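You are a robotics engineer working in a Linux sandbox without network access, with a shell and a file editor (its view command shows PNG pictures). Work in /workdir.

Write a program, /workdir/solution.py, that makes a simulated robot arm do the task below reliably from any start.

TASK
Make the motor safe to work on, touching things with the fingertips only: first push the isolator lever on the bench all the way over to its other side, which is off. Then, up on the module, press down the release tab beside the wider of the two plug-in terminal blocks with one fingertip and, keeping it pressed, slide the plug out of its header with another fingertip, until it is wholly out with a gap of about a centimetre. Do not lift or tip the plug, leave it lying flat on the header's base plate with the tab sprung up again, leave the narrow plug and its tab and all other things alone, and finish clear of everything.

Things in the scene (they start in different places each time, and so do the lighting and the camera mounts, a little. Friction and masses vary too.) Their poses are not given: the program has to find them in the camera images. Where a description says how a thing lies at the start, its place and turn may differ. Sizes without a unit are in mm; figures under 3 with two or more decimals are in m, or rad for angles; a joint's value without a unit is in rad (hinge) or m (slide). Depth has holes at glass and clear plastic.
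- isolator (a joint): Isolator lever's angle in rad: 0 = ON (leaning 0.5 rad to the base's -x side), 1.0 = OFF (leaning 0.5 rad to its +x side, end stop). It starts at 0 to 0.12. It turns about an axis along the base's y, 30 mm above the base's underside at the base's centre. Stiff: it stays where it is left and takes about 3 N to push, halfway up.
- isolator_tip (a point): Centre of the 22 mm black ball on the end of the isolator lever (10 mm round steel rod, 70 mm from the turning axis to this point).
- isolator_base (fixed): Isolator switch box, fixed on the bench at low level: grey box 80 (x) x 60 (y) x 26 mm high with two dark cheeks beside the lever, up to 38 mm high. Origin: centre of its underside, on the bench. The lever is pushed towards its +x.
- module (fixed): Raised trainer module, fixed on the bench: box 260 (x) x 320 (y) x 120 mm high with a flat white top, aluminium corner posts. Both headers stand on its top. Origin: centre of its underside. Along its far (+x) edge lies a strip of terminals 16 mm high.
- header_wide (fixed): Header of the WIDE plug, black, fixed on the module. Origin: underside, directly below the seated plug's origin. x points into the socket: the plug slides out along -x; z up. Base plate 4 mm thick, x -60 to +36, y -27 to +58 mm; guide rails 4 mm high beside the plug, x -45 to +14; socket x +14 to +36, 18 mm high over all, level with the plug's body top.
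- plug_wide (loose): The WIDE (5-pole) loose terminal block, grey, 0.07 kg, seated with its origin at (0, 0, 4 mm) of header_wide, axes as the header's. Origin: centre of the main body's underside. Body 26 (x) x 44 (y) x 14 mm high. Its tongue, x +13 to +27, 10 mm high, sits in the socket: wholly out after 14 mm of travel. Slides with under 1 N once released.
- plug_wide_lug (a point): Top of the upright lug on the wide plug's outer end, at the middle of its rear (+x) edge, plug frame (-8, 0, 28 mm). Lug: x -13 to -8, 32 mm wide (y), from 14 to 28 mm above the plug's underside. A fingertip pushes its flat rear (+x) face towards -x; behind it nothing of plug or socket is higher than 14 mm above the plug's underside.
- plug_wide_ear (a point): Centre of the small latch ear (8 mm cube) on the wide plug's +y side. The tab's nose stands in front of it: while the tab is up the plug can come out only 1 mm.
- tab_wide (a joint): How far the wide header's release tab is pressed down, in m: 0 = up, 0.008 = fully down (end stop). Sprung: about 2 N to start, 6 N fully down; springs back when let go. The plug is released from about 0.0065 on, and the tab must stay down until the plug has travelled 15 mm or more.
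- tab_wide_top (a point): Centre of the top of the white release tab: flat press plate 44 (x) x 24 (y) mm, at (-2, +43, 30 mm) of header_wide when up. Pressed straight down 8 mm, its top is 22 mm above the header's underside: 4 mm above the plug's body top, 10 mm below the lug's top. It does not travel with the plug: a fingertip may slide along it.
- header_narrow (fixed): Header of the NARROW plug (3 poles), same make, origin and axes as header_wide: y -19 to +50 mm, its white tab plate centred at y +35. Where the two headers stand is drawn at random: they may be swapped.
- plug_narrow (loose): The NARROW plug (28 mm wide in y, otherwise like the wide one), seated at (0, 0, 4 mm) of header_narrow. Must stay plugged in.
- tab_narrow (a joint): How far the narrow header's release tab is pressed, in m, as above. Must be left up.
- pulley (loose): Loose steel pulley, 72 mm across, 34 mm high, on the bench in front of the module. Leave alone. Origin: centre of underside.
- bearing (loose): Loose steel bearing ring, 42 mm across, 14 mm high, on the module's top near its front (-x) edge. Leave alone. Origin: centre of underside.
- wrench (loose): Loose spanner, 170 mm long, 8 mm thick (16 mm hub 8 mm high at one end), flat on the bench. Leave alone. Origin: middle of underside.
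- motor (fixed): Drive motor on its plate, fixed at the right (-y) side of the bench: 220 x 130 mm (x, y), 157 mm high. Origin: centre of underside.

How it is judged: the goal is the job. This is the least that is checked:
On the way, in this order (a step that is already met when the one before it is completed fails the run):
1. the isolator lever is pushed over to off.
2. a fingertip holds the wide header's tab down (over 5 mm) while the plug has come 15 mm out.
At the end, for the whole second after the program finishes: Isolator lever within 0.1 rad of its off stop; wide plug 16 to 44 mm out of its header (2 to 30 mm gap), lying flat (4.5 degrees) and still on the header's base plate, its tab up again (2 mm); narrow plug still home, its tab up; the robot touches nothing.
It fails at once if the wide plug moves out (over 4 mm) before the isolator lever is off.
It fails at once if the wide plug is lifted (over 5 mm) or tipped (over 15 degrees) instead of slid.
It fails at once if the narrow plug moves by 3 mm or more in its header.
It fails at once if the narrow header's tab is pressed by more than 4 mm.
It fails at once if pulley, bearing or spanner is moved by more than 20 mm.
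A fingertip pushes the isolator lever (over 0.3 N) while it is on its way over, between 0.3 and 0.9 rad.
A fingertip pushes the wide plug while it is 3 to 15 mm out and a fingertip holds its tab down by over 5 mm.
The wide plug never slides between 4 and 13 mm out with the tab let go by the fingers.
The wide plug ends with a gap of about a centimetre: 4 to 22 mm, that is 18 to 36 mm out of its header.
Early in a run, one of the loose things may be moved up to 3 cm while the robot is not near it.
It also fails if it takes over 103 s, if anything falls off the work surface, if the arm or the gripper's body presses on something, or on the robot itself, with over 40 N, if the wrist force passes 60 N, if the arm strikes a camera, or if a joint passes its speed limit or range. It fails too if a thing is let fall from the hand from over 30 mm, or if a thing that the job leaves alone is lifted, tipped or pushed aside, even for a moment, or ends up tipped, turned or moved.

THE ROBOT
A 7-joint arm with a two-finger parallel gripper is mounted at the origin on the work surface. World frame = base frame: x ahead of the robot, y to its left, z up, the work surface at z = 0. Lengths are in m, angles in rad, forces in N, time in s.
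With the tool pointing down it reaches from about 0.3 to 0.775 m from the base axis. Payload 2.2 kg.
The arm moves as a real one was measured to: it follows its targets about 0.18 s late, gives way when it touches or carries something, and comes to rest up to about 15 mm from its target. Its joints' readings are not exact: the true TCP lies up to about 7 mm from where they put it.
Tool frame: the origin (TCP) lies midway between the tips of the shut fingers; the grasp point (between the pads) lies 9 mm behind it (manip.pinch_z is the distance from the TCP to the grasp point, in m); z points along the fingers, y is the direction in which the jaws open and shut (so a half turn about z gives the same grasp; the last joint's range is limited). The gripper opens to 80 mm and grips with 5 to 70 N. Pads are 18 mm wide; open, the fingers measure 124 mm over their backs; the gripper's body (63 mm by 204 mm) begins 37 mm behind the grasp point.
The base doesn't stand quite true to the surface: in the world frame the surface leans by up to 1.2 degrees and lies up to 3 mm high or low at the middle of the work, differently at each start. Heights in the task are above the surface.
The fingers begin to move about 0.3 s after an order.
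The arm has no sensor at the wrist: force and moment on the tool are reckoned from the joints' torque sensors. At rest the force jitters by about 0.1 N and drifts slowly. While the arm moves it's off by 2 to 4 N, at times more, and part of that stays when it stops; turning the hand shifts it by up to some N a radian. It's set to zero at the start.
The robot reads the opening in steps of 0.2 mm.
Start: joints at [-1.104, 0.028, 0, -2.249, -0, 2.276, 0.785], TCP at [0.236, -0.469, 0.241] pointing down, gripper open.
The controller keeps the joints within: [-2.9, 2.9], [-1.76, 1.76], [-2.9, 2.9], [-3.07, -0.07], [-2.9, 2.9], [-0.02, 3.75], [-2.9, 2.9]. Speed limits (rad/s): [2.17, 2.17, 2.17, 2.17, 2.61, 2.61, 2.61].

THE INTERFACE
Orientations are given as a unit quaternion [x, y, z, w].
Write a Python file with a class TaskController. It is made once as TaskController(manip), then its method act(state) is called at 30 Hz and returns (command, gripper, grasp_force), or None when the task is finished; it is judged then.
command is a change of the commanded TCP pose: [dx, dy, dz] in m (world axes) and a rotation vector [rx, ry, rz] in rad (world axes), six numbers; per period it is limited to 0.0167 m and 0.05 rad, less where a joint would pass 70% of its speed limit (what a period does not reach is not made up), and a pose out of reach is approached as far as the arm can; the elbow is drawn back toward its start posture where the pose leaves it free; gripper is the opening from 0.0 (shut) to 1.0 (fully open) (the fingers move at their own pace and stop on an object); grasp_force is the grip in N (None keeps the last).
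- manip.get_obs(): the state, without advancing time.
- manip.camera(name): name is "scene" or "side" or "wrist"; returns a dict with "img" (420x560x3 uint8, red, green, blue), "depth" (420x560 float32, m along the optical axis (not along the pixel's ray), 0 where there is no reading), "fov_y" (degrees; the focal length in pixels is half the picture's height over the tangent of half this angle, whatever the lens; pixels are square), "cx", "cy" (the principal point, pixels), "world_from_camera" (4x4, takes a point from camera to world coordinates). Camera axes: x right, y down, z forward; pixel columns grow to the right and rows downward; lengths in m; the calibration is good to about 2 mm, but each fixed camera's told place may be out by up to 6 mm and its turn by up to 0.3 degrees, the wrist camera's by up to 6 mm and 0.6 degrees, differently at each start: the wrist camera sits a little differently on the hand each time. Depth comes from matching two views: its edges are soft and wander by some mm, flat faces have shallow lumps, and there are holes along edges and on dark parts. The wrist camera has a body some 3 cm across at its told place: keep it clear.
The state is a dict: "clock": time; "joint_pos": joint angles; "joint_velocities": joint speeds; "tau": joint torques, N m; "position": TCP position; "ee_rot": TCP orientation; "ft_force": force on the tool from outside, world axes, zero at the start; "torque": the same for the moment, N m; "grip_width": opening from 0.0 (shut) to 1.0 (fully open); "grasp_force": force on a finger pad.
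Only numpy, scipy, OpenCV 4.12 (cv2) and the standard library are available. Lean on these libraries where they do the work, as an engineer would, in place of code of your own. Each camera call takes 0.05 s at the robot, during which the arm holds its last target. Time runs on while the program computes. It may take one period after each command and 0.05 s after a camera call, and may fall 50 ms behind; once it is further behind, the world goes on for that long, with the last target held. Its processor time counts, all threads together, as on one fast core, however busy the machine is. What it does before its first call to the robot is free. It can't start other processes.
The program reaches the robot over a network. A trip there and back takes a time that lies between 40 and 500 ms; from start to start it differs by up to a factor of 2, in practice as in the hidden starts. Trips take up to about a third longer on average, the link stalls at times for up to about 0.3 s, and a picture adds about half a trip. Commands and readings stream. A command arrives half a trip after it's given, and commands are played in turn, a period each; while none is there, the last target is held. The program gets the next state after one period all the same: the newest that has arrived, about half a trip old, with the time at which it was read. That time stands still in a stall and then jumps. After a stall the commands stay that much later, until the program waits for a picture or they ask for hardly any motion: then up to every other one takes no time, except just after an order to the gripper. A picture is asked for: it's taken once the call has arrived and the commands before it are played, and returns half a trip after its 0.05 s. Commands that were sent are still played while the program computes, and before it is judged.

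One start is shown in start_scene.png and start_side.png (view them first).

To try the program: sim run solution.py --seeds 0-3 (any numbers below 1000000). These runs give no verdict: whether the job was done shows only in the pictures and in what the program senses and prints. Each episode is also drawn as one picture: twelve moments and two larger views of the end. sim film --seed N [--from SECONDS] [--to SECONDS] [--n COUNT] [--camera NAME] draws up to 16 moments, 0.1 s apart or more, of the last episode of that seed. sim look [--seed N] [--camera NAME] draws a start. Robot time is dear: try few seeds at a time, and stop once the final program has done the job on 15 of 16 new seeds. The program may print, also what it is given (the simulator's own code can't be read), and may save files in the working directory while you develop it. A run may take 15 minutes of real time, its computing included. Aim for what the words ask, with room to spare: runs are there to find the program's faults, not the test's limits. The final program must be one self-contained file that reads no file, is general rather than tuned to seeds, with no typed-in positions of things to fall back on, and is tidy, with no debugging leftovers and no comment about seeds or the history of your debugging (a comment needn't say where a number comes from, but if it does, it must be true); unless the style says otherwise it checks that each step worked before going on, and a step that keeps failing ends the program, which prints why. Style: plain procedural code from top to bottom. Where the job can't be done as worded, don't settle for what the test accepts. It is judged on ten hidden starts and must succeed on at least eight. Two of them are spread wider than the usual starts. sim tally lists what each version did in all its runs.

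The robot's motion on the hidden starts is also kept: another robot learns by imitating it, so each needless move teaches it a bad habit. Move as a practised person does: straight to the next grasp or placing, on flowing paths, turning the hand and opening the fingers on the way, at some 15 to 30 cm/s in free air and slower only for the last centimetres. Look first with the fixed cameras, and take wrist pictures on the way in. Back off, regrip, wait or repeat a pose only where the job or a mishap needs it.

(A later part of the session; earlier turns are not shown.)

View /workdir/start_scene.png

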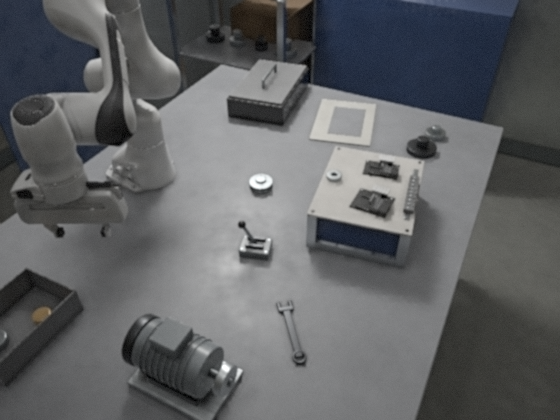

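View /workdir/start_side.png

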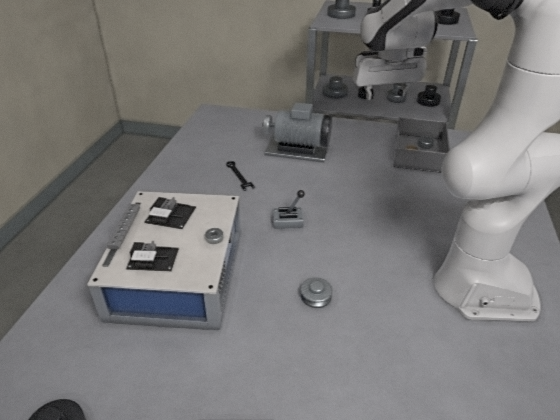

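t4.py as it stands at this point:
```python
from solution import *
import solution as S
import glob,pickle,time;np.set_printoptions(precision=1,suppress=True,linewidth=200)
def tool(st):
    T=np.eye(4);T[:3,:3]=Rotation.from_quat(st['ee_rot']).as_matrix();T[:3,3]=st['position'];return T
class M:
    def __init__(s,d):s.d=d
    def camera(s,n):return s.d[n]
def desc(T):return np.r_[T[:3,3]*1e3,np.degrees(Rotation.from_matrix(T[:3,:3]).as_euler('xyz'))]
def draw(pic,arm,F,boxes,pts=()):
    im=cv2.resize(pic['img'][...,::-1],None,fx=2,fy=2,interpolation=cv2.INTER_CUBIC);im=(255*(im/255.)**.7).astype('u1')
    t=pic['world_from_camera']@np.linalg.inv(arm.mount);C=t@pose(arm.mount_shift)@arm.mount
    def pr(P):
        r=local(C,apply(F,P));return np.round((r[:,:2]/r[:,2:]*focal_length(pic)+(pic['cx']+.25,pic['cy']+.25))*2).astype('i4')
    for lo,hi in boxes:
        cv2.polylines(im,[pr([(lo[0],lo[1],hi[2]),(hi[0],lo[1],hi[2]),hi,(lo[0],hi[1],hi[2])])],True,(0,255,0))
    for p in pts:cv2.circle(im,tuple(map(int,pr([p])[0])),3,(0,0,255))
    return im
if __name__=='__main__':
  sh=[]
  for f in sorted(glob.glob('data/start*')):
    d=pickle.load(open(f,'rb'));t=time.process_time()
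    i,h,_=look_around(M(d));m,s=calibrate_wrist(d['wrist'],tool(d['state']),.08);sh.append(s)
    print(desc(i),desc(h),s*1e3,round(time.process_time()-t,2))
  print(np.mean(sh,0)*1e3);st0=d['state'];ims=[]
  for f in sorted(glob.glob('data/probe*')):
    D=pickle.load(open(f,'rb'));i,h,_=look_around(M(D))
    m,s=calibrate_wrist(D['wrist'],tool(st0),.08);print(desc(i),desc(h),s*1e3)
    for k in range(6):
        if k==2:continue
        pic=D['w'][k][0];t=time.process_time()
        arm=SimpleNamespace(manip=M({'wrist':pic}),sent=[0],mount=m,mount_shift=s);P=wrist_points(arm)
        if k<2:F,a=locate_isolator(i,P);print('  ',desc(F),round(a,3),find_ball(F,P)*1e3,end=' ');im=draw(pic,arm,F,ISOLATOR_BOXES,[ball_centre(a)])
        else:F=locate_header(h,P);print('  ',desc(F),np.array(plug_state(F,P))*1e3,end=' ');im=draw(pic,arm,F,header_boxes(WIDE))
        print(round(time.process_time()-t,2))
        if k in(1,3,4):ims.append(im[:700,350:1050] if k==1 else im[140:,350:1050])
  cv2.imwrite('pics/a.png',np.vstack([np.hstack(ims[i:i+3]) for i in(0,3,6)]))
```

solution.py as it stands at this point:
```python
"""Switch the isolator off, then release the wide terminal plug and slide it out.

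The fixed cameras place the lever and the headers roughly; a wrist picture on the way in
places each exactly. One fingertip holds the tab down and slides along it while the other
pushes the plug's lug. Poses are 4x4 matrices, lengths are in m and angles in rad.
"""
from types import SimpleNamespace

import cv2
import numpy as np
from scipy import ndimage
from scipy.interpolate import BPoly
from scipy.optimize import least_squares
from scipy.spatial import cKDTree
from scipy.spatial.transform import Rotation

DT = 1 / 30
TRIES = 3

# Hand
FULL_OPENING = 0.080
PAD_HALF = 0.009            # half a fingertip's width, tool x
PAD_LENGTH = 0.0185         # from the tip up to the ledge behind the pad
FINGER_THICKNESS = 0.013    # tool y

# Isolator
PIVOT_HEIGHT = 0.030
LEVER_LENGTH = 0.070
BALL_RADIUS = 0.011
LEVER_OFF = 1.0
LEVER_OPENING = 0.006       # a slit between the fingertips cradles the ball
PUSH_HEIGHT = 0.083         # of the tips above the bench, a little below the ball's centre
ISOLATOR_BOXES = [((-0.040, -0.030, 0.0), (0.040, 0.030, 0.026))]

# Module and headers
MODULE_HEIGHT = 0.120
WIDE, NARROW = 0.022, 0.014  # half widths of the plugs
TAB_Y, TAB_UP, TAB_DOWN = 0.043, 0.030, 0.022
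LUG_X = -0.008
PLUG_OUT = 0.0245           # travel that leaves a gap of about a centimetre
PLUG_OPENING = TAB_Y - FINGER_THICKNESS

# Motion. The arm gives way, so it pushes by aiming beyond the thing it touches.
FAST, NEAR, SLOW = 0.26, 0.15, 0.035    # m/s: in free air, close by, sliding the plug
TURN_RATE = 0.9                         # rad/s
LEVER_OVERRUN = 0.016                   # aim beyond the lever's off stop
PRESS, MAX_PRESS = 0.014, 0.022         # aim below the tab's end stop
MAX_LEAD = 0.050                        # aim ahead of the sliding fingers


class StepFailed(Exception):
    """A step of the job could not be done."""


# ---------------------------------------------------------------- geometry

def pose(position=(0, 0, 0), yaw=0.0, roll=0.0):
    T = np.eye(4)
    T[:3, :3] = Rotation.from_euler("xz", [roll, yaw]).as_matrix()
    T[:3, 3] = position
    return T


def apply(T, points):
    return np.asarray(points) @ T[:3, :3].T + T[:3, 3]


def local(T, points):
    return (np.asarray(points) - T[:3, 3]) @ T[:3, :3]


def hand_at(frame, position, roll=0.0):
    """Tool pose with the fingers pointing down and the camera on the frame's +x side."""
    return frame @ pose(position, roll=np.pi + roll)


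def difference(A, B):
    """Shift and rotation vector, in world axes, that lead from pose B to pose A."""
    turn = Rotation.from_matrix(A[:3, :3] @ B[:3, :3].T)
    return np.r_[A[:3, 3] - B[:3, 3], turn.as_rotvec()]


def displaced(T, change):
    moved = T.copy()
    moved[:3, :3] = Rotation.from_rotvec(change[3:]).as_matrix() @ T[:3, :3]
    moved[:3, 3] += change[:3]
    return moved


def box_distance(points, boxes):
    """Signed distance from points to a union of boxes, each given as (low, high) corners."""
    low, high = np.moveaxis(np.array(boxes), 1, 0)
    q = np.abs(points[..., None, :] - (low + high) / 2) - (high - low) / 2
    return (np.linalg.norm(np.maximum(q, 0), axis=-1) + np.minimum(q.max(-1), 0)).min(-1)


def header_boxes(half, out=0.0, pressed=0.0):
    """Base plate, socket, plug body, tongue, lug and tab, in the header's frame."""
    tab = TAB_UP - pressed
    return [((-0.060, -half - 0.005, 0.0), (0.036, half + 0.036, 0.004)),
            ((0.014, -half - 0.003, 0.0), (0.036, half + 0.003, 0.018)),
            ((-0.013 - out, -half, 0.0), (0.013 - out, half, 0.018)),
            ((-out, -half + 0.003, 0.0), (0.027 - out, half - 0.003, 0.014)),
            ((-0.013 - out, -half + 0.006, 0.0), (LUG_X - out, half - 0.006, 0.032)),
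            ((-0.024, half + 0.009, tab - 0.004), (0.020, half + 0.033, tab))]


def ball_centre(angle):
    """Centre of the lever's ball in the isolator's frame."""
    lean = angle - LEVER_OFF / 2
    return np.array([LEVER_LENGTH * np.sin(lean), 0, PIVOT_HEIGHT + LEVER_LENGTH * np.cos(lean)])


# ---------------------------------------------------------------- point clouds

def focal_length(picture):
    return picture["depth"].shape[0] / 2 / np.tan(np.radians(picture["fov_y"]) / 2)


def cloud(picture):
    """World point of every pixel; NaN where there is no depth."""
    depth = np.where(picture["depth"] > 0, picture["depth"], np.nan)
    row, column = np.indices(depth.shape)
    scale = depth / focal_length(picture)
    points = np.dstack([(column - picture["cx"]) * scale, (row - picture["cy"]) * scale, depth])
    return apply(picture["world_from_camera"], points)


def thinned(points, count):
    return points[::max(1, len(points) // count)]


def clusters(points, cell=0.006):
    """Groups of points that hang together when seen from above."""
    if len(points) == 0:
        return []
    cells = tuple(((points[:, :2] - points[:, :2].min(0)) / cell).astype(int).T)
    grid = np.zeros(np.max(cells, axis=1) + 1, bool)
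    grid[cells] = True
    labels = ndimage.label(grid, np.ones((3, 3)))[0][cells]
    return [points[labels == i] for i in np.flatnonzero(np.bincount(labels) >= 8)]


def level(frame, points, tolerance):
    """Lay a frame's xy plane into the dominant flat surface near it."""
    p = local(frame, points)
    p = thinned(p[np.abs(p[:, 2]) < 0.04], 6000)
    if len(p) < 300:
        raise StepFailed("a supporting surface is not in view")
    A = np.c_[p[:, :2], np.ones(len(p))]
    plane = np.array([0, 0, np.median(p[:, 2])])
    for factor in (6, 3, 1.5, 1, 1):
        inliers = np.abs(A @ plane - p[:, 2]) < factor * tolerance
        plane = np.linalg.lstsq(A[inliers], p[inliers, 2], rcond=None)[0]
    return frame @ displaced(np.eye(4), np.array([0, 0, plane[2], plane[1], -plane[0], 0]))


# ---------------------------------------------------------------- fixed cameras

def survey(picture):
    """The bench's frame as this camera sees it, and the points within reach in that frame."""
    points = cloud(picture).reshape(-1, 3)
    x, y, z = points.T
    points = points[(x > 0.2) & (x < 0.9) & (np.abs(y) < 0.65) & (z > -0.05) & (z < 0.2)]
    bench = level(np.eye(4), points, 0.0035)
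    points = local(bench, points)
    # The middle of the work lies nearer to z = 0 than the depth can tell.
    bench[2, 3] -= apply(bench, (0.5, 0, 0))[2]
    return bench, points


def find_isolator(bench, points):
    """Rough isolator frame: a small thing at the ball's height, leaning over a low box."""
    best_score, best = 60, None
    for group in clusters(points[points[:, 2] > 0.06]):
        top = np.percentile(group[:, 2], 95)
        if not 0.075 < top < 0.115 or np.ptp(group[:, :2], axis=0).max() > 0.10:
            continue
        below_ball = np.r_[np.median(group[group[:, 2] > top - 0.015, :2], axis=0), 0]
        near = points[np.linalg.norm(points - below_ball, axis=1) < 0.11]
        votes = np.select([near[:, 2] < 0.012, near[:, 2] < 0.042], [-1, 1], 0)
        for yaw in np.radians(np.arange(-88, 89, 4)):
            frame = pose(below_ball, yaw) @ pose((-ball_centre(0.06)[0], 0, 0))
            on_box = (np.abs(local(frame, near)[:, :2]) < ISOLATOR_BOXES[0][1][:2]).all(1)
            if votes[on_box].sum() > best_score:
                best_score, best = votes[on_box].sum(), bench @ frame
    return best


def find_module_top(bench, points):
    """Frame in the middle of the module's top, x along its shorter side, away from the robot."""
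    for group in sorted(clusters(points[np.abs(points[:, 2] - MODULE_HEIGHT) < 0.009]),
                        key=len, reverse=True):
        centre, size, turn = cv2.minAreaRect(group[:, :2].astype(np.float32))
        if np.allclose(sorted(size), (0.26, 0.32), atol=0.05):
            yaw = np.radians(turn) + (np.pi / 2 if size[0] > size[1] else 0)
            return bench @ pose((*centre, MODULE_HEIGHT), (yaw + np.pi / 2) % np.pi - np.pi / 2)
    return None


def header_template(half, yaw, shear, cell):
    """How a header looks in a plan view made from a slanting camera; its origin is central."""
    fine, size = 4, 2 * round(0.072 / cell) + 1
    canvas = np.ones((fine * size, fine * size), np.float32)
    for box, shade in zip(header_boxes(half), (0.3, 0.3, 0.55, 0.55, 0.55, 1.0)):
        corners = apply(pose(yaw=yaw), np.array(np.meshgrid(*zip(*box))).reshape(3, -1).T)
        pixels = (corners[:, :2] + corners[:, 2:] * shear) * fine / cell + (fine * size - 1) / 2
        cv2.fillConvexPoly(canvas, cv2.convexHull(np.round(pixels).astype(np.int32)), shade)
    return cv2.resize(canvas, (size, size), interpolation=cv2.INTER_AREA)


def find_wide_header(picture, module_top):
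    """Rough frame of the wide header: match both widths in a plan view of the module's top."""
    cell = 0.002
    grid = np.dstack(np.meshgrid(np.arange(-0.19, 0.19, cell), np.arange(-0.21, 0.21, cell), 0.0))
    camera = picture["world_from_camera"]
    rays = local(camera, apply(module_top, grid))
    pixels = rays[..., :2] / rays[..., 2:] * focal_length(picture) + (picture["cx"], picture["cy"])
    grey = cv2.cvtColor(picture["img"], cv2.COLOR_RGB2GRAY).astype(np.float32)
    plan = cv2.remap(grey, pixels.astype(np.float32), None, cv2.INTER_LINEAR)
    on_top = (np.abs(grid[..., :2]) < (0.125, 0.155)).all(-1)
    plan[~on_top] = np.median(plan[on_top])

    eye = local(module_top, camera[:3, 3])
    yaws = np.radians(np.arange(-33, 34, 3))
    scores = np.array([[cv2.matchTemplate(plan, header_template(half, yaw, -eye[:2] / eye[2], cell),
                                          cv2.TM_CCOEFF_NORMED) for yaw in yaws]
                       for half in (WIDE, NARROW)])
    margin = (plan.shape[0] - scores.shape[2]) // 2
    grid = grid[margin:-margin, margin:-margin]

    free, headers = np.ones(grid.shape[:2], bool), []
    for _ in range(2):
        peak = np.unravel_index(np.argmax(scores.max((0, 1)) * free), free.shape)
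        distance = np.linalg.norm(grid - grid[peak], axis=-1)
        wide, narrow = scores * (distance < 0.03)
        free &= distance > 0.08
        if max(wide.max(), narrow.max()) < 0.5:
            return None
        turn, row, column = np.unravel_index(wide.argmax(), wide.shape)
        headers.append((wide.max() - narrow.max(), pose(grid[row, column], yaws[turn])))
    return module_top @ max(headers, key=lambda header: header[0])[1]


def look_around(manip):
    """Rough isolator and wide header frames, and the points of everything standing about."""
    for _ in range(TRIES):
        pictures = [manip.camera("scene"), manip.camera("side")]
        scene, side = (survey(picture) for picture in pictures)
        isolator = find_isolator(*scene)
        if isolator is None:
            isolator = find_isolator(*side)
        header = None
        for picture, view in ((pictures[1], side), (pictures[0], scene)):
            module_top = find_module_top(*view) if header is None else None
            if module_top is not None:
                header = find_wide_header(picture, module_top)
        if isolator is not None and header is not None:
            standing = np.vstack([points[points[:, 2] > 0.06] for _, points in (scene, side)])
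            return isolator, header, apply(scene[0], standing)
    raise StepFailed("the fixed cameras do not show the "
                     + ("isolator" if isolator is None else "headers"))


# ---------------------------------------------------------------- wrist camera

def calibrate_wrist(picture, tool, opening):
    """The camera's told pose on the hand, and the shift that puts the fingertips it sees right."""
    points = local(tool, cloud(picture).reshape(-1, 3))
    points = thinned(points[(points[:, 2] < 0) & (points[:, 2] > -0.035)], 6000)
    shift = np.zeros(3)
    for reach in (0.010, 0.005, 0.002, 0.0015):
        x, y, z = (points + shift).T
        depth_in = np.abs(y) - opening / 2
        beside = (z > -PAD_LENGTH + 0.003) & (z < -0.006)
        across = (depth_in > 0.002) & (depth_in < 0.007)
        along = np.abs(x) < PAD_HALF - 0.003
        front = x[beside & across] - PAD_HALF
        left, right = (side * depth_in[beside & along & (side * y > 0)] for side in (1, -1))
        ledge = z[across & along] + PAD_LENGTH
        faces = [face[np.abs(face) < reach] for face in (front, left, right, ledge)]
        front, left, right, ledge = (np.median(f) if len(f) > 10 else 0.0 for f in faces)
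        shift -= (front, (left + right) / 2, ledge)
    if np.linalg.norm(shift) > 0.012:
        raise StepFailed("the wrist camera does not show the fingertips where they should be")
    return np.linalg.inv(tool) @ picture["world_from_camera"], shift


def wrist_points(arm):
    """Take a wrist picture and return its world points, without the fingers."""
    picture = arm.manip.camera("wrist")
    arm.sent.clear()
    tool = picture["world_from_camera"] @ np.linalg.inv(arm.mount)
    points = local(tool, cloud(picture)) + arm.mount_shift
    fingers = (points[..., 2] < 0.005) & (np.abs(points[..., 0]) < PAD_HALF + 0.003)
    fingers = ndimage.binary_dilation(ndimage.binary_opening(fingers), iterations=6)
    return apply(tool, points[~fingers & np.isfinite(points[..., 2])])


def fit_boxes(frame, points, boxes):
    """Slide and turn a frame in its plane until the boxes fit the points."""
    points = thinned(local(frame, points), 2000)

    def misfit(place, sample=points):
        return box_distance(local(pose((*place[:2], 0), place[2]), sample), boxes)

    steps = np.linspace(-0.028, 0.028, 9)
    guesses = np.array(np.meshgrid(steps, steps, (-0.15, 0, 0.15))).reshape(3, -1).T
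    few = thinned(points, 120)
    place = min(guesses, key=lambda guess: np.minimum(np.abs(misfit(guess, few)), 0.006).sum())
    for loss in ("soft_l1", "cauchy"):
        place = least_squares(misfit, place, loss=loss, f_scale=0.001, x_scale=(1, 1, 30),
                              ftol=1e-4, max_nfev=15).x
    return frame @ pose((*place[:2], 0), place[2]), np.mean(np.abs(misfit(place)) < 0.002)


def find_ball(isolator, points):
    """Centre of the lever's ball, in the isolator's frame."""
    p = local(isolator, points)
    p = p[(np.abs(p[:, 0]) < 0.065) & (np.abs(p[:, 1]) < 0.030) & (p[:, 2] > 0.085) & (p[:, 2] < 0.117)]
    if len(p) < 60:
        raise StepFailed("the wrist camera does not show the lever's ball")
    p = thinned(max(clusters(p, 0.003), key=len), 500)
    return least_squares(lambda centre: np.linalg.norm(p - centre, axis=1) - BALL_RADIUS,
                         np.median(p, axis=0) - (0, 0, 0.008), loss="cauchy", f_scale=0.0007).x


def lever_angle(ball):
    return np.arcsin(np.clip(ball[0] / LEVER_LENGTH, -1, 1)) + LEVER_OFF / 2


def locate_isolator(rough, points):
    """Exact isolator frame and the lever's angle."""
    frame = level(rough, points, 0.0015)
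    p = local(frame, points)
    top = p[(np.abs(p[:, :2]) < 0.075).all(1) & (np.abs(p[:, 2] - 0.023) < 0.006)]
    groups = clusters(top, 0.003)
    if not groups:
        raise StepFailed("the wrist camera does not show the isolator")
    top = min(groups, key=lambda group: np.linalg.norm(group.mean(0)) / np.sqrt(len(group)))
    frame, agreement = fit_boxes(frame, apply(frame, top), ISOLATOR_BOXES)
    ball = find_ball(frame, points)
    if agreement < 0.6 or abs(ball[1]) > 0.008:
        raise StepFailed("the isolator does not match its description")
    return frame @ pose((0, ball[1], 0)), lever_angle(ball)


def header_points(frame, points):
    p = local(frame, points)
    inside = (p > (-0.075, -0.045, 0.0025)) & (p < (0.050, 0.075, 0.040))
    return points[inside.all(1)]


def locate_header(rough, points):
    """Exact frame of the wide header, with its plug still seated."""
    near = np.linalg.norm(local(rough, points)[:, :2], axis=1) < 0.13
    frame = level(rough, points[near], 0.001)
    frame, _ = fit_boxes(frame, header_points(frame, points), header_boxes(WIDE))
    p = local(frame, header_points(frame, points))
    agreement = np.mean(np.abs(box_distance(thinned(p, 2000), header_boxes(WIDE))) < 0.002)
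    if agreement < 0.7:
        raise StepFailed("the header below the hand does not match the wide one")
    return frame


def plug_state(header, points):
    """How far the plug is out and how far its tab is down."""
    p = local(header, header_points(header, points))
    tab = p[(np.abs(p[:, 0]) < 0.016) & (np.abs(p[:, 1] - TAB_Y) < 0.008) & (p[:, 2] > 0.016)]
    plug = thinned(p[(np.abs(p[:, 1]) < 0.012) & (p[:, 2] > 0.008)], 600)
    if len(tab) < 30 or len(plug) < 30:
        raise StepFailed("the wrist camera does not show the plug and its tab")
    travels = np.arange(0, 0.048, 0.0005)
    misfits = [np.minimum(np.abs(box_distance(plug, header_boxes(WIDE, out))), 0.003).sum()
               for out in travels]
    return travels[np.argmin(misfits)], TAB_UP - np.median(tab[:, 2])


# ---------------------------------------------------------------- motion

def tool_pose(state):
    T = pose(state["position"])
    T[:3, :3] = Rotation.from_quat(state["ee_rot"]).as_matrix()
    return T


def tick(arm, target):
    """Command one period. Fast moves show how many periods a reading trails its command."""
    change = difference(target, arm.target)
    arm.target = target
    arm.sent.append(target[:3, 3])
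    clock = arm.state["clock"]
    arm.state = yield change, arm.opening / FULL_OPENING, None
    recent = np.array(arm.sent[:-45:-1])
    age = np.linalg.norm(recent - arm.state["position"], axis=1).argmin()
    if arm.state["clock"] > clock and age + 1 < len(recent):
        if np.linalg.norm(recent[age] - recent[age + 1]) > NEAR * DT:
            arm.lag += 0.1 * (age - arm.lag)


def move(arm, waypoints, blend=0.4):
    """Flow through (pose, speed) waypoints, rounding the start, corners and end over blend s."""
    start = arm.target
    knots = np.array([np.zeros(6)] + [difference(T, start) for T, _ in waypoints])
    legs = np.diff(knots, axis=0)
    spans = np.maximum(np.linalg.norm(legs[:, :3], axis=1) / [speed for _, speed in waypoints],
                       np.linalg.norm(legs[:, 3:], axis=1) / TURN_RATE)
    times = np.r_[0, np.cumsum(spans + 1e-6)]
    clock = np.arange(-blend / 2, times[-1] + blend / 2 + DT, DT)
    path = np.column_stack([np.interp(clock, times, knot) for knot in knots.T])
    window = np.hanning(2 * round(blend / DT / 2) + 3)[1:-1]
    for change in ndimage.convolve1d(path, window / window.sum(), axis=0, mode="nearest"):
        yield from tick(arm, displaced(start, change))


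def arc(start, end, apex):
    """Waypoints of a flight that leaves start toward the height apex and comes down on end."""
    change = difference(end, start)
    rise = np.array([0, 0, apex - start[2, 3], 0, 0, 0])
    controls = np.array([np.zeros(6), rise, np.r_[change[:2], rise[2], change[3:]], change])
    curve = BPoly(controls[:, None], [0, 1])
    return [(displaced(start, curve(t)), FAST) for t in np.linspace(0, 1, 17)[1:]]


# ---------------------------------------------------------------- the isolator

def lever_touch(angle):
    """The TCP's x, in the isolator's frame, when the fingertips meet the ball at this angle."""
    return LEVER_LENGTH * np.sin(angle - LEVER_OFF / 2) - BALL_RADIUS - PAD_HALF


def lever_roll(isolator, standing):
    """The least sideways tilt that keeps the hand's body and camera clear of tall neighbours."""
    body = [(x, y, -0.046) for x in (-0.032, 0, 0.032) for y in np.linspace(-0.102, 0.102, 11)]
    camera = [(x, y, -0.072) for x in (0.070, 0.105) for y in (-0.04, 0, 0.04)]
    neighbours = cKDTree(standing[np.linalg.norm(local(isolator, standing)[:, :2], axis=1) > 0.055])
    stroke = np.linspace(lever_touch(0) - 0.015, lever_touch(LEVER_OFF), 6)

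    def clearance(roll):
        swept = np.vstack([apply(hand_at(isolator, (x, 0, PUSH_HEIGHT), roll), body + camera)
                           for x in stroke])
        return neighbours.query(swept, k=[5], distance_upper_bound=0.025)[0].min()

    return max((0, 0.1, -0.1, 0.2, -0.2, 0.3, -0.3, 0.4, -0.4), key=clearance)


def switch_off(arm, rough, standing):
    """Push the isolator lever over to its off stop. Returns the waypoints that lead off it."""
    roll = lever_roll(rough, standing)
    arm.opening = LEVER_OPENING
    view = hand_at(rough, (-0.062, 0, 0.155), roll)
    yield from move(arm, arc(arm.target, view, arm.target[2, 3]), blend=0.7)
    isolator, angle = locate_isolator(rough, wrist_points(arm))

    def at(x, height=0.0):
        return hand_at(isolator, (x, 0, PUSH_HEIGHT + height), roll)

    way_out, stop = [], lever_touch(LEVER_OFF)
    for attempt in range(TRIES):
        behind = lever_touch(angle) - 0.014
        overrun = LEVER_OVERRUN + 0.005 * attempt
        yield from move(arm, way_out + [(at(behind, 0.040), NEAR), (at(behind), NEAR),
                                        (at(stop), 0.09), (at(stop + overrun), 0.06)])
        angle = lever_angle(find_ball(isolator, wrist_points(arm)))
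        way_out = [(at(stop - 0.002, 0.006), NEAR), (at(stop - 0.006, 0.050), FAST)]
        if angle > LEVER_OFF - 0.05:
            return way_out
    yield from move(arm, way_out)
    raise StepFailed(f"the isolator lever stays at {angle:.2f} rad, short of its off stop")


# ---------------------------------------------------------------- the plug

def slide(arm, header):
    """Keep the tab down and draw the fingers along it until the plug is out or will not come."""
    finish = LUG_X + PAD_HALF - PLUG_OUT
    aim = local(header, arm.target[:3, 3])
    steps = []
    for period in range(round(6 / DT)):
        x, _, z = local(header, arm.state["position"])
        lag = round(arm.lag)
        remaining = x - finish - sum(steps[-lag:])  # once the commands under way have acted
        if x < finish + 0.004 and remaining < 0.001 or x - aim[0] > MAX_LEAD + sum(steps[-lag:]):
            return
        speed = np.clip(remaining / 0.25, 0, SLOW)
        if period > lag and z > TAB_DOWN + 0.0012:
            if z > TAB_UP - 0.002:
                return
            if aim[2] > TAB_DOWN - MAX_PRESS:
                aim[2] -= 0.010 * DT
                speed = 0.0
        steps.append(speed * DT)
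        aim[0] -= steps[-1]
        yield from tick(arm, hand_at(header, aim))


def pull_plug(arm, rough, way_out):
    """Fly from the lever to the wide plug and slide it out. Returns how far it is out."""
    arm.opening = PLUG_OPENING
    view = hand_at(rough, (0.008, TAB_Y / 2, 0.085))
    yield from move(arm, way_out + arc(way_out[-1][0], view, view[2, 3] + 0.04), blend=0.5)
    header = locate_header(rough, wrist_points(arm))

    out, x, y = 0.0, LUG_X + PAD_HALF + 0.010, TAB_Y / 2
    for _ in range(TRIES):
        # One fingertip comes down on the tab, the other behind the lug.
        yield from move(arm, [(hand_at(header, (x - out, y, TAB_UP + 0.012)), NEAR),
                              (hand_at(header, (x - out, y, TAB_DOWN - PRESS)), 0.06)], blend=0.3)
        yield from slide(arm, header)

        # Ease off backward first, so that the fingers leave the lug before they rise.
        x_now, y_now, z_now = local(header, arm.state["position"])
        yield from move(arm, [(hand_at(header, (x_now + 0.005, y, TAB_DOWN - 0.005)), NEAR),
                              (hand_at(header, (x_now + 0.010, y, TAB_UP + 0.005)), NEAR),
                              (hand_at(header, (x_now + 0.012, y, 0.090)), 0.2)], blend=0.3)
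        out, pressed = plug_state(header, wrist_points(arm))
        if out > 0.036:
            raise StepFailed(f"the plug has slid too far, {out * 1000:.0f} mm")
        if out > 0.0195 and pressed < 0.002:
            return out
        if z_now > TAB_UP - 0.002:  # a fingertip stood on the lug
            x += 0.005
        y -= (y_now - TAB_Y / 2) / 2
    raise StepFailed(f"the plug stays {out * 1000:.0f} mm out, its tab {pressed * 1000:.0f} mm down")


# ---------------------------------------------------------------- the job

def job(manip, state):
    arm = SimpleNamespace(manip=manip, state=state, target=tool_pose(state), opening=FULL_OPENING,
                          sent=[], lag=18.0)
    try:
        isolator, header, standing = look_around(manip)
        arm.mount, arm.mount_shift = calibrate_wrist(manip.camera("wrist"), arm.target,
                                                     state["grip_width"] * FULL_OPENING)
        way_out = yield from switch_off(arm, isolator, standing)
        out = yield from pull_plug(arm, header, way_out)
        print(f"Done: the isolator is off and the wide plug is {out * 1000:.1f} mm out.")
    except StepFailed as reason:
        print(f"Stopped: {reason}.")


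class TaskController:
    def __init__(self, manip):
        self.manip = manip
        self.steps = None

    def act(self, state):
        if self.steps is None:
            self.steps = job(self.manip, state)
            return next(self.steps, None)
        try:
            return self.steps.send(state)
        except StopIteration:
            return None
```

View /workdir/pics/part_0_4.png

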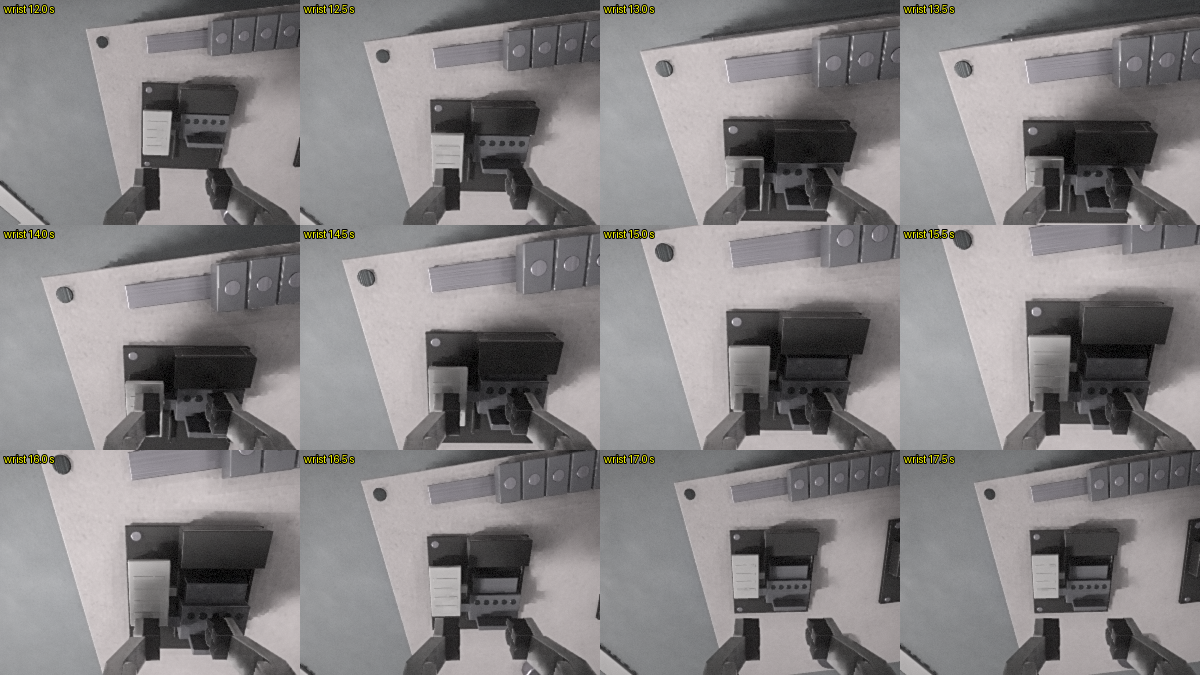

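```bash
cd /workdir; python3 - <<'E'
import pickle,glob,numpy as np
for f in glob.glob('data/run*')+glob.glob('old/run*'):
    L=pickle.load(open(f,'rb'));c=np.array([t[-1]['clock'] for t in L['t']]);d=np.diff(c)
    z=''.join('0' if x==0 else '.' for x in d);print(f,sorted(map(len,z.replace('.',' ').split()))[-8:],(d==0).mean().round(3))
E
sim film --seed 4 --from 15.7 --to 16.8 --n 12 --camera wrist
```

```text
data/run_4003337459.pkl [1, 1, 1, 1, 1, 1, 1] 0.02
data/run_4001974084.pkl [1, 1, 1] 0.009
data/run_4003081814.pkl [1, 1, 1, 1, 1, 5] 0.03
data/run_4004571144.pkl [1, 1, 1, 1, 1, 1, 1, 3] 0.039
old/run_3868910601.pkl [1, 1, 1, 1, 1, 1, 2, 6] 0.022
old/run_3864062280.pkl [1, 1, 1, 1, 1, 1, 1, 1] 0.02
picture: /workdir/pics/part_1_4.png
```

View /workdir/pics/part_1_4.png

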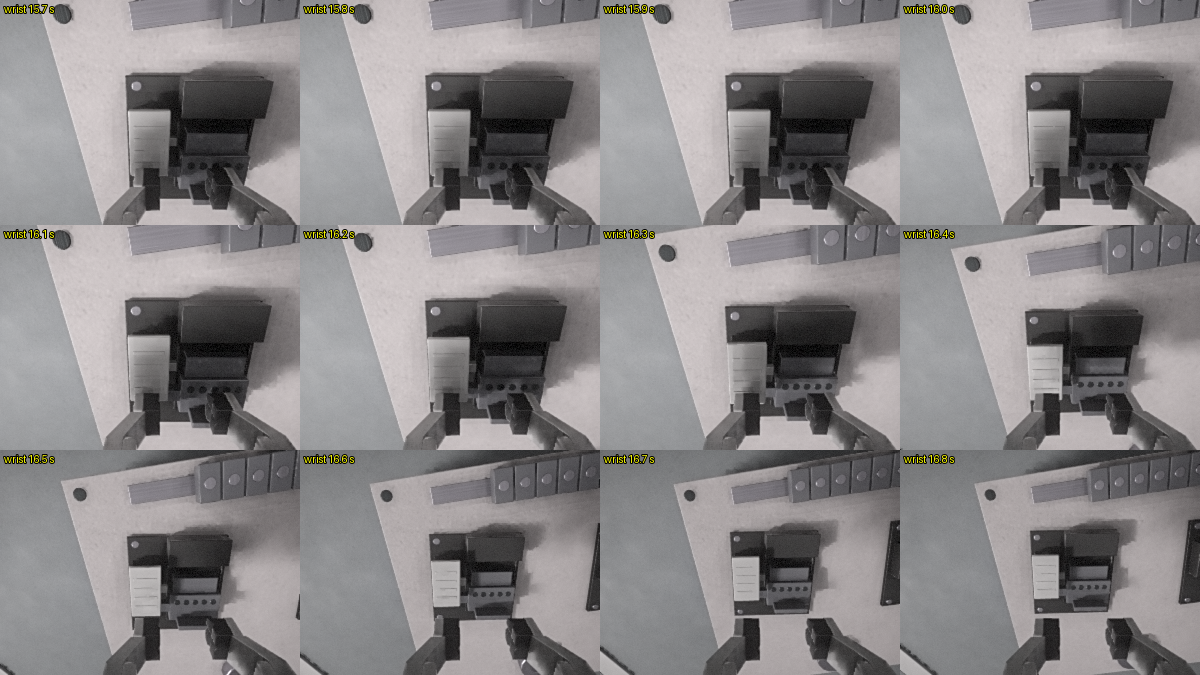

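```bash
cd /workdir; cat > ed.py <<'E'
s=open('solution.py').read()
def rep(a,b):
    global s
    assert s.count(a)==1,a
    s=s.replace(a,b)
def between(a,b,new):
    global s
    i=s.index(a);j=s.index(b,i);s=s[:i]+new+s[j:]
E
cat ed.py - > e1.py <<'E'
rep("PUSH_HEIGHT = 0.083","PUSH_HEIGHT = 0.081")
rep("MODULE_HEIGHT = 0.120\n","MODULE_SIZE, MODULE_HEIGHT = np.array([0.260, 0.320]), 0.120\n")
rep("np.allclose(sorted(size), (0.26, 0.32), atol=0.05)","np.allclose(sorted(size), MODULE_SIZE, atol=0.05)")
rep("< (0.125, 0.155)).all(-1)","< MODULE_SIZE / 2 - 0.005).all(-1)")
between("def find_isolator(","def find_module_top",'''def find_isolator(bench, points, module_top):
    """Scored guesses at the isolator's frame: a small thing at ball height leaning over a low box."""
    if module_top is not None:
        on_module = np.abs(local(module_top, apply(bench, points))[:, :2]) < MODULE_SIZE / 2 + 0.015
        points = points[~on_module.all(1)]
    guesses = []
    for group in clusters(points[points[:, 2] > 0.06]):
        top = np.percentile(group[:, 2], 95)
        if not 0.075 < top < 0.115 or np.ptp(group[:, :2], axis=0).max() > 0.10:
            continue
        below_ball = np.r_[np.median(group[group[:, 2] > top - 0.015, :2], axis=0), 0]
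        near = points[np.linalg.norm(points - below_ball, axis=1) < 0.11]
        votes = np.select([near[:, 2] < 0.012, near[:, 2] < 0.042], [-1, 1], 0)
        for yaw in np.radians(np.arange(-120, 121, 4)):
            frame = pose(below_ball, yaw) @ pose((-ball_x(0.06), 0, 0))
            on_box = (np.abs(local(frame, near)[:, :2]) < ISOLATOR_BOX[1][:2]).all(1)
            if votes[on_box].sum() > 60:
                guesses.append((votes[on_box].sum(), bench @ frame))
    return guesses


''')
rep("ISOLATOR_BOXES = [((-0.040, -0.030, 0.0), (0.040, 0.030, 0.026))]","ISOLATOR_BOX = ((-0.040, -0.030, 0.0), (0.040, 0.030, 0.026))")
rep("apply(frame, top), ISOLATOR_BOXES)","apply(frame, top), [ISOLATOR_BOX])")
between("def ball_centre(","# ------",'''def ball_x(angle):
    """The x of the ball's centre in the isolator's frame at this lever angle."""
    return LEVER_LENGTH * np.sin(angle - LEVER_OFF / 2)


def lever_angle(ball):
    return np.arcsin(np.clip(ball[0] / LEVER_LENGTH, -1, 1)) + LEVER_OFF / 2


def retried(step):
    """Run a step of looking and measuring until it works, a few times at most."""
    for _ in range(TRIES - 1):
        with suppress(StepFailed):
            return step()
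    return step()


''')
rep('''def lever_angle(ball):
    return np.arcsin(np.clip(ball[0] / LEVER_LENGTH, -1, 1)) + LEVER_OFF / 2


def locate_isolator''','def locate_isolator')
# keep the retry helper beside the exception it handles
i=s.index("def retried");j=s.index("# ------",i);r=s[i:j];s=s[:i]+s[j:]
rep('could not be done."""\n\n\n','could not be done."""\n\n\n'+r)
rep("from types import","from contextlib import suppress\nfrom types import")
rep("return LEVER_LENGTH * np.sin(angle - LEVER_OFF / 2) - BALL_RADIUS - PAD_HALF","return ball_x(angle) - BALL_RADIUS - PAD_HALF")
between("def look_around","# ------",'''def look_around(manip):
    """Rough isolator and wide header frames, and the points of everything tall standing about."""
    guesses, header, standing = [], None, []
    for name in ("side", "scene"):
        picture = manip.camera(name)
        bench, points = survey(picture)
        module_top = find_module_top(bench, points)
        if header is None and module_top is not None:
            header = find_wide_header(picture, module_top)
        guesses += find_isolator(bench, points, module_top)
        standing.append(apply(bench, points[points[:, 2] > 0.06]))
    if header is None:
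        raise StepFailed("the fixed cameras do not show the module's two headers")
    if not guesses:
        raise StepFailed("the fixed cameras do not show the isolator")
    return max(guesses, key=lambda guess: guess[0])[1], header, np.vstack(standing)


''')
rep('''    p = p[(np.abs(p[:, 0]) < 0.065) & (np.abs(p[:, 1]) < 0.030) & (p[:, 2] > 0.085) & (p[:, 2] < 0.117)]
    if len(p) < 60:
        raise StepFailed("the wrist camera does not show the lever's ball")
    p = thinned(max(clusters(p, 0.003), key=len), 500)
''','''    off_circle = np.abs(np.hypot(p[:, 0], p[:, 2] - PIVOT_HEIGHT) - LEVER_LENGTH)
    p = p[(off_circle < BALL_RADIUS + 0.006) & (np.abs(p[:, 1]) < 0.025) & (p[:, 2] > 0.085)]
    p = thinned(max(clusters(p, 0.003), key=len, default=p[:0]), 500)
    if len(p) < 60:
        raise StepFailed("the wrist camera does not show the lever's ball")
''')
rep('''    frame, _ = fit_boxes(frame, header_points(frame, points), header_boxes(WIDE))
    p = local(frame, header_points(frame, points))
    agreement = np.mean(np.abs(box_distance(thinned(p, 2000), header_boxes(WIDE))) < 0.002)
    if agreement < 0.7:
        raise''','''    frame, agreement = fit_boxes(frame, header_points(frame, points, 0.015), header_boxes(WIDE))
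    p = local(frame, header_points(frame, points))
    across = p[(np.abs(p[:, 2] - 0.018) < 0.002) & (p[:, 1] < WIDE + 0.005), 1]
    if agreement < 0.6 or len(across) < 100 or np.ptp(np.percentile(across, (3, 97))) < WIDE + NARROW:
        raise''')
between("def header_points","def locate_header",'''def header_points(frame, points, margin=0.0):
    """The points that stand on the module within a margin of the header."""
    p = local(frame, points)
    inside = ((p > (-0.065 - margin, -0.032 - margin, 0.0025))
              & (p < (0.041 + margin, 0.063 + margin, 0.040)))
    return points[inside.all(1)]


''')
rep('''    return travels[np.argmin(misfits)], TAB_UP''','''    if min(misfits) > 0.0015 * len(plug):
        raise StepFailed("the plug does not lie flat in line with its header")
    return travels[np.argmin(misfits)], TAB_UP''')
rep('''    if len(p) < 300:
        raise StepFailed("a supp''','''    if len(p) < 300:
        raise StepFailed("a supp''')
rep('''    points = thinned(local(frame, points), 2000)
''','''    points = thinned(local(frame, points), 2000)
    if len(points) < 100:
        raise StepFailed("the wrist camera shows nothing where the fixed cameras did")
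''')
rep('''def arc(start''','''def arrive(arm):
    """After a pause in free air: go on from where the arm is, if its target was out of reach."""
    yield from tick(arm, arm.target)
    if np.linalg.norm(arm.state["position"] - arm.target[:3, 3]) > 0.018:
        arm.target = tool_pose(arm.state)


def arc(start''')
rep("isolator, angle = locate_isolator(rough, wrist_points(arm))","isolator, angle = retried(lambda: locate_isolator(rough, wrist_points(arm)))")
rep("angle = lever_angle(find_ball(isolator, wrist_points(arm)))","angle = lever_angle(retried(lambda: find_ball(isolator, wrist_points(arm))))")
rep("header = locate_header(rough, wrist_points(arm))","header = retried(lambda: locate_header(rough, wrist_points(arm)))\n    yield from arrive(arm)")
rep("out, pressed = plug_state(header, wrist_points(arm))","out, pressed = retried(lambda: plug_state(header, wrist_points(arm)))")
rep('''look_around(manip)
        arm.mount, arm.mount_shift = calibrate_wrist(manip.camera("wrist"), arm.target,
                                                     state["grip_width"] * FULL_OPENING)''','''retried(lambda: look_around(manip))
        arm.mount, arm.mount_shift = retried(lambda: calibrate_wrist(manip.camera("wrist"), state))''')
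rep("def calibrate_wrist(picture, tool, opening):","def calibrate_wrist(picture, state):")
rep('''it sees right."""\n''','''it sees right."""\n    tool, opening = tool_pose(state), state["grip_width"] * FULL_OPENING\n''')
i=s.index("def tool_pose");j=s.index("def tick");r=s[i:j];s=s[:i]+s[j:]
rep("def apply(",r+"def apply(")
between("def slide(","def pull_plug",'''def slide(arm, header):
    """Keep the tab down and draw the fingers along it until the plug is out or will not come."""
    finish = LUG_X + PAD_HALF - PLUG_OUT
    aim = local(header, arm.target[:3, 3])
    lag, steps, clocks = round(arm.lag), [], []
    for _ in range(round(6 / DT)):
        clocks.append(arm.state["clock"])
        if clocks.count(clocks[-1]) > 2:  # the link has stalled
            yield from tick(arm, arm.target)
            continue
        x, _, z = local(header, arm.state["position"])
        expected = x - sum(steps[-lag:])  # once the commands under way have acted
        if x < finish + 0.004 and expected < finish + 0.0015:
            return
        if expected - aim[0] > MAX_LEAD:
            return
        speed = np.clip((expected - finish) / 0.25, 0, SLOW)
        if len(steps) > lag and z > TAB_DOWN + 0.0005:  # the tab is not right down
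            if aim[2] > TAB_DOWN - MAX_PRESS:
                aim[2] -= 0.012 * DT
                speed = 0.0
            elif z > TAB_DOWN + 0.004:
                return
        steps.append(speed * DT)
        aim[0] -= steps[-1]
        yield from tick(arm, hand_at(header, aim))


''')
rep("LUG_X + PAD_HALF + 0.010, TAB_Y / 2","LUG_X + PAD_HALF + 0.011, TAB_Y / 2")
rep("(0.008, TAB_Y / 2, 0.085)","(0.012, TAB_Y / 2, 0.085)")
rep('''(x_now + 0.005, y, TAB_DOWN - 0.005)), NEAR),
                              (hand_at(header, (x_now + 0.010, y, TAB_UP + 0.005)), NEAR),
                              (hand_at(header, (x_now + 0.012, y, 0.090)), 0.2)]''','''(x_now + 0.012, y, TAB_DOWN - 0.005)), NEAR),
                              (hand_at(header, (x_now + 0.014, y, TAB_UP)), 0.08),
                              (hand_at(header, (x_now + 0.014, y, 0.090)), 0.2)]''')
open('solution.py','w').write(s)
E
python3 e1.py; sed -i 's/m,s=calibrate_wrist(d\[.wrist.\],tool(d\[.state.\]),.08)/m,s=calibrate_wrist(d["wrist"],d["state"])/; s/tool(st0),.08/st0/; s/ISOLATOR_BOXES,\[ball_centre(a)\]/[ISOLATOR_BOX]/' t4.py; OMP_NUM_THREADS=1 python3 t4.py
cat > shim2.py <<'E'
_move=move
def move(arm,w,blend=.4):
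    yield from _move(arm,w,blend)
    if len(w)==3:
        for _ in range(24): yield from tick(arm,arm.target)
E
mv data/run_* old; cat solution.py shim.py shim2.py > dev.py; sim run dev.py --seeds 6-8
```

```text
[ 437.3 -158.3   -2.2    0.9    0.2    8. ] [582.3 141.2 121.5   0.7   0.3  -5.4] [ 3.7 -2.5  1.2] 0.28
[ 546.2 -328.    -6.4    1.1    0.2  -20. ] [636.7 204.  124.5   1.   -0.1 -20.7] [ 5.2 -0.8 -0.7] 0.28
[ 576.1 -290.7   -2.    -0.     0.9  -12. ] [682.8 204.7 115.9   0.1   1.1  10.3] [2.7 3.9 0.7] 0.28
[ 460.1 -236.7   -1.9    0.4   -1.1   -8. ] [631.5 156.6 122.7   0.1  -1.1  -7. ] [-0.1 -0.6  1.9] 0.25
[ 568.3 -323.7   -5.5    0.9   -0.2   28. ] [672.5 -50.8 119.3   1.1   0.3 -17.4] [-3.3 -1.6 -3.3] 0.26
[ 482.  -293.6   -5.6    0.8   -0.8   28. ] [663.1 228.7 125.1   0.9  -0.5  -0.3] [0.1 1.4 1. ] 0.26
[ 540.5 -346.5   -2.2   -0.3    0.8  -40. ] [517.   59.1 119.9  -0.    0.7  -9. ] [ 0.1 -2.   3.8] 0.26
[ 474.8 -216.6    0.8   -0.3    0.9  -12. ] [613.1  59.8 118.3  -0.3   0.8 -15.7] [-0.2 -0.3 -5.4] 0.25
[ 422.6 -306.8    2.2   -0.2    0.4   24. ] [672.6 145.9 117.7  -0.2   0.6   4.2] [2.  2.3 1. ] 0.28
[ 604.  -216.    -1.1    0.2    0.7   24. ] [664.1  63.3 117.    0.1   1.   15.7] [ 0.7 -2.5  1.1] 0.27
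[ 454.9 -328.    -2.6    0.5    0.6   -8. ] [702.6  83.6 117.7   0.6   0.9   1.4] [ 4.4  3.5 -3. ] 0.28
[ 517.9 -360.8    2.4   -0.4   -0.2    0. ] [536.4 -14.7 120.3  -0.1  -0.5 -19.8] [ 5.8 -1.6 -2. ] 0.25
[ 1.8 -0.1 -0.3]
[ 437.3 -158.3   -2.2    0.9    0.2    8. ] [582.3 141.2 121.5   0.7   0.3  -5.4] [ 3.7 -2.5  1.2]
   [ 437.6 -161.9    4.4    0.1   -0.3    6.8] 0.091 [-27.8  -0.   94. ] 0.24
   [ 437.9 -160.6    4.5    0.2   -0.4    6.9] 0.088 [-28.   -0.   94.3] 0.18
   [590.5 134.7 128.6   0.6  -1.   -5.7] [ 0.  -0.1] 0.21
   [590.  135.3 128.7   0.6  -1.   -5.9] [ 0.  -0.1] 0.18
   [590.  135.5 128.9   0.6  -1.   -5.7] [ 0.  -0.1] 0.19
[ 546.2 -328.    -6.4    1.1    0.2  -20. ] [636.7 204.  124.5   1.   -0.1 -20.7] [ 5.2 -0.7 -0.7]
   [ 553.2 -346.6    1.2   -0.5   -0.7  -22.1] -0.0 [-33.6  -0.   91.5] 0.1
   [ 552.6 -344.6    1.    -0.4   -0.7  -22.3] 0.013 [-32.8   0.   91.6] 0.12
   [636.5 191.5 128.3   0.3  -1.4 -20.2] [0.  0.1] 0.19
   [635.9 192.1 128.3   0.3  -1.4 -19.9] [0. 0.] 0.2
   [635.8 192.3 128.7   0.3  -1.3 -19.9] [0. 0.] 0.2
[ 576.1 -290.7   -2.    -0.     0.9  -12. ] [682.8 204.7 115.9   0.1   1.1  10.3] [2.7 3.9 0.7]
   [ 571.6 -297.1    3.9   -1.2    0.3  -15.3] 0.131 [-25.3  -0.   94.5] 0.11
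   [ 572.  -295.9    3.8   -1.2    0.3  -15.3] 0.128 [-25.4   0.   94.3] 0.12
   [691.5 198.2 121.8  -0.7  -0.1   8.3] [ 0. -0.] 0.22
   [691.  198.6 121.7  -0.7  -0.1   8.3] [0. 0.] 0.19
   [690.9 198.6 122.   -0.6  -0.    8.2] [0. 0.] 0.19
seed 6: ran (17.81 s, 0.18 s of it while the program computed)
  peaks (forces smoothed over 0.04 s; joint_speed as a share of its limit): {'wrist_N': 11.45, 'joint_speed': 0.25}
  printed:
    Done: the isolator is off and the wide plug is 28.0 mm out.
    data/run_4178569264.pkl [('lever_roll', 0), ('lever_angle', 0.0508), ('lever_angle', 0.9863), ('plug_state', [0.028, -0.0004])]
seed 7: ran (18.73 s, 0.15 s of it while the program computed)
  peaks (forces smoothed over 0.04 s; joint_speed as a share of its limit): {'wrist_N': 9.05, 'joint_speed': 0.29}
  printed:
    Done: the isolator is off and the wide plug is 30.5 mm out.
    data/run_4178315545.pkl [('lever_roll', 0), ('lever_angle', 0.0735), ('lever_angle', 1.0452), ('plug_state', [0.0305, -0.0003])]
seed 8: ran (18.92 s, 0.37 s of it while the program computed)
  peaks (forces smoothed over 0.04 s; joint_speed as a share of its limit): {'wrist_N': 10.55, 'joint_speed': 0.31}
  printed:
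    Done: the isolator is off and the wide plug is 26.0 mm out.
    data/run_4179925989.pkl [('lever_roll', 0), ('lever_angle', 0.068), ('lever_angle', 1.042), ('plug_state', [0.026, -0.0005])]
seed 6 drawn, picture: /workdir/pics/film_24_6.png
seed 7 drawn, picture: /workdir/pics/film_24_7.png
seed 8 drawn, picture: /workdir/pics/film_24_8.png
3 run
```

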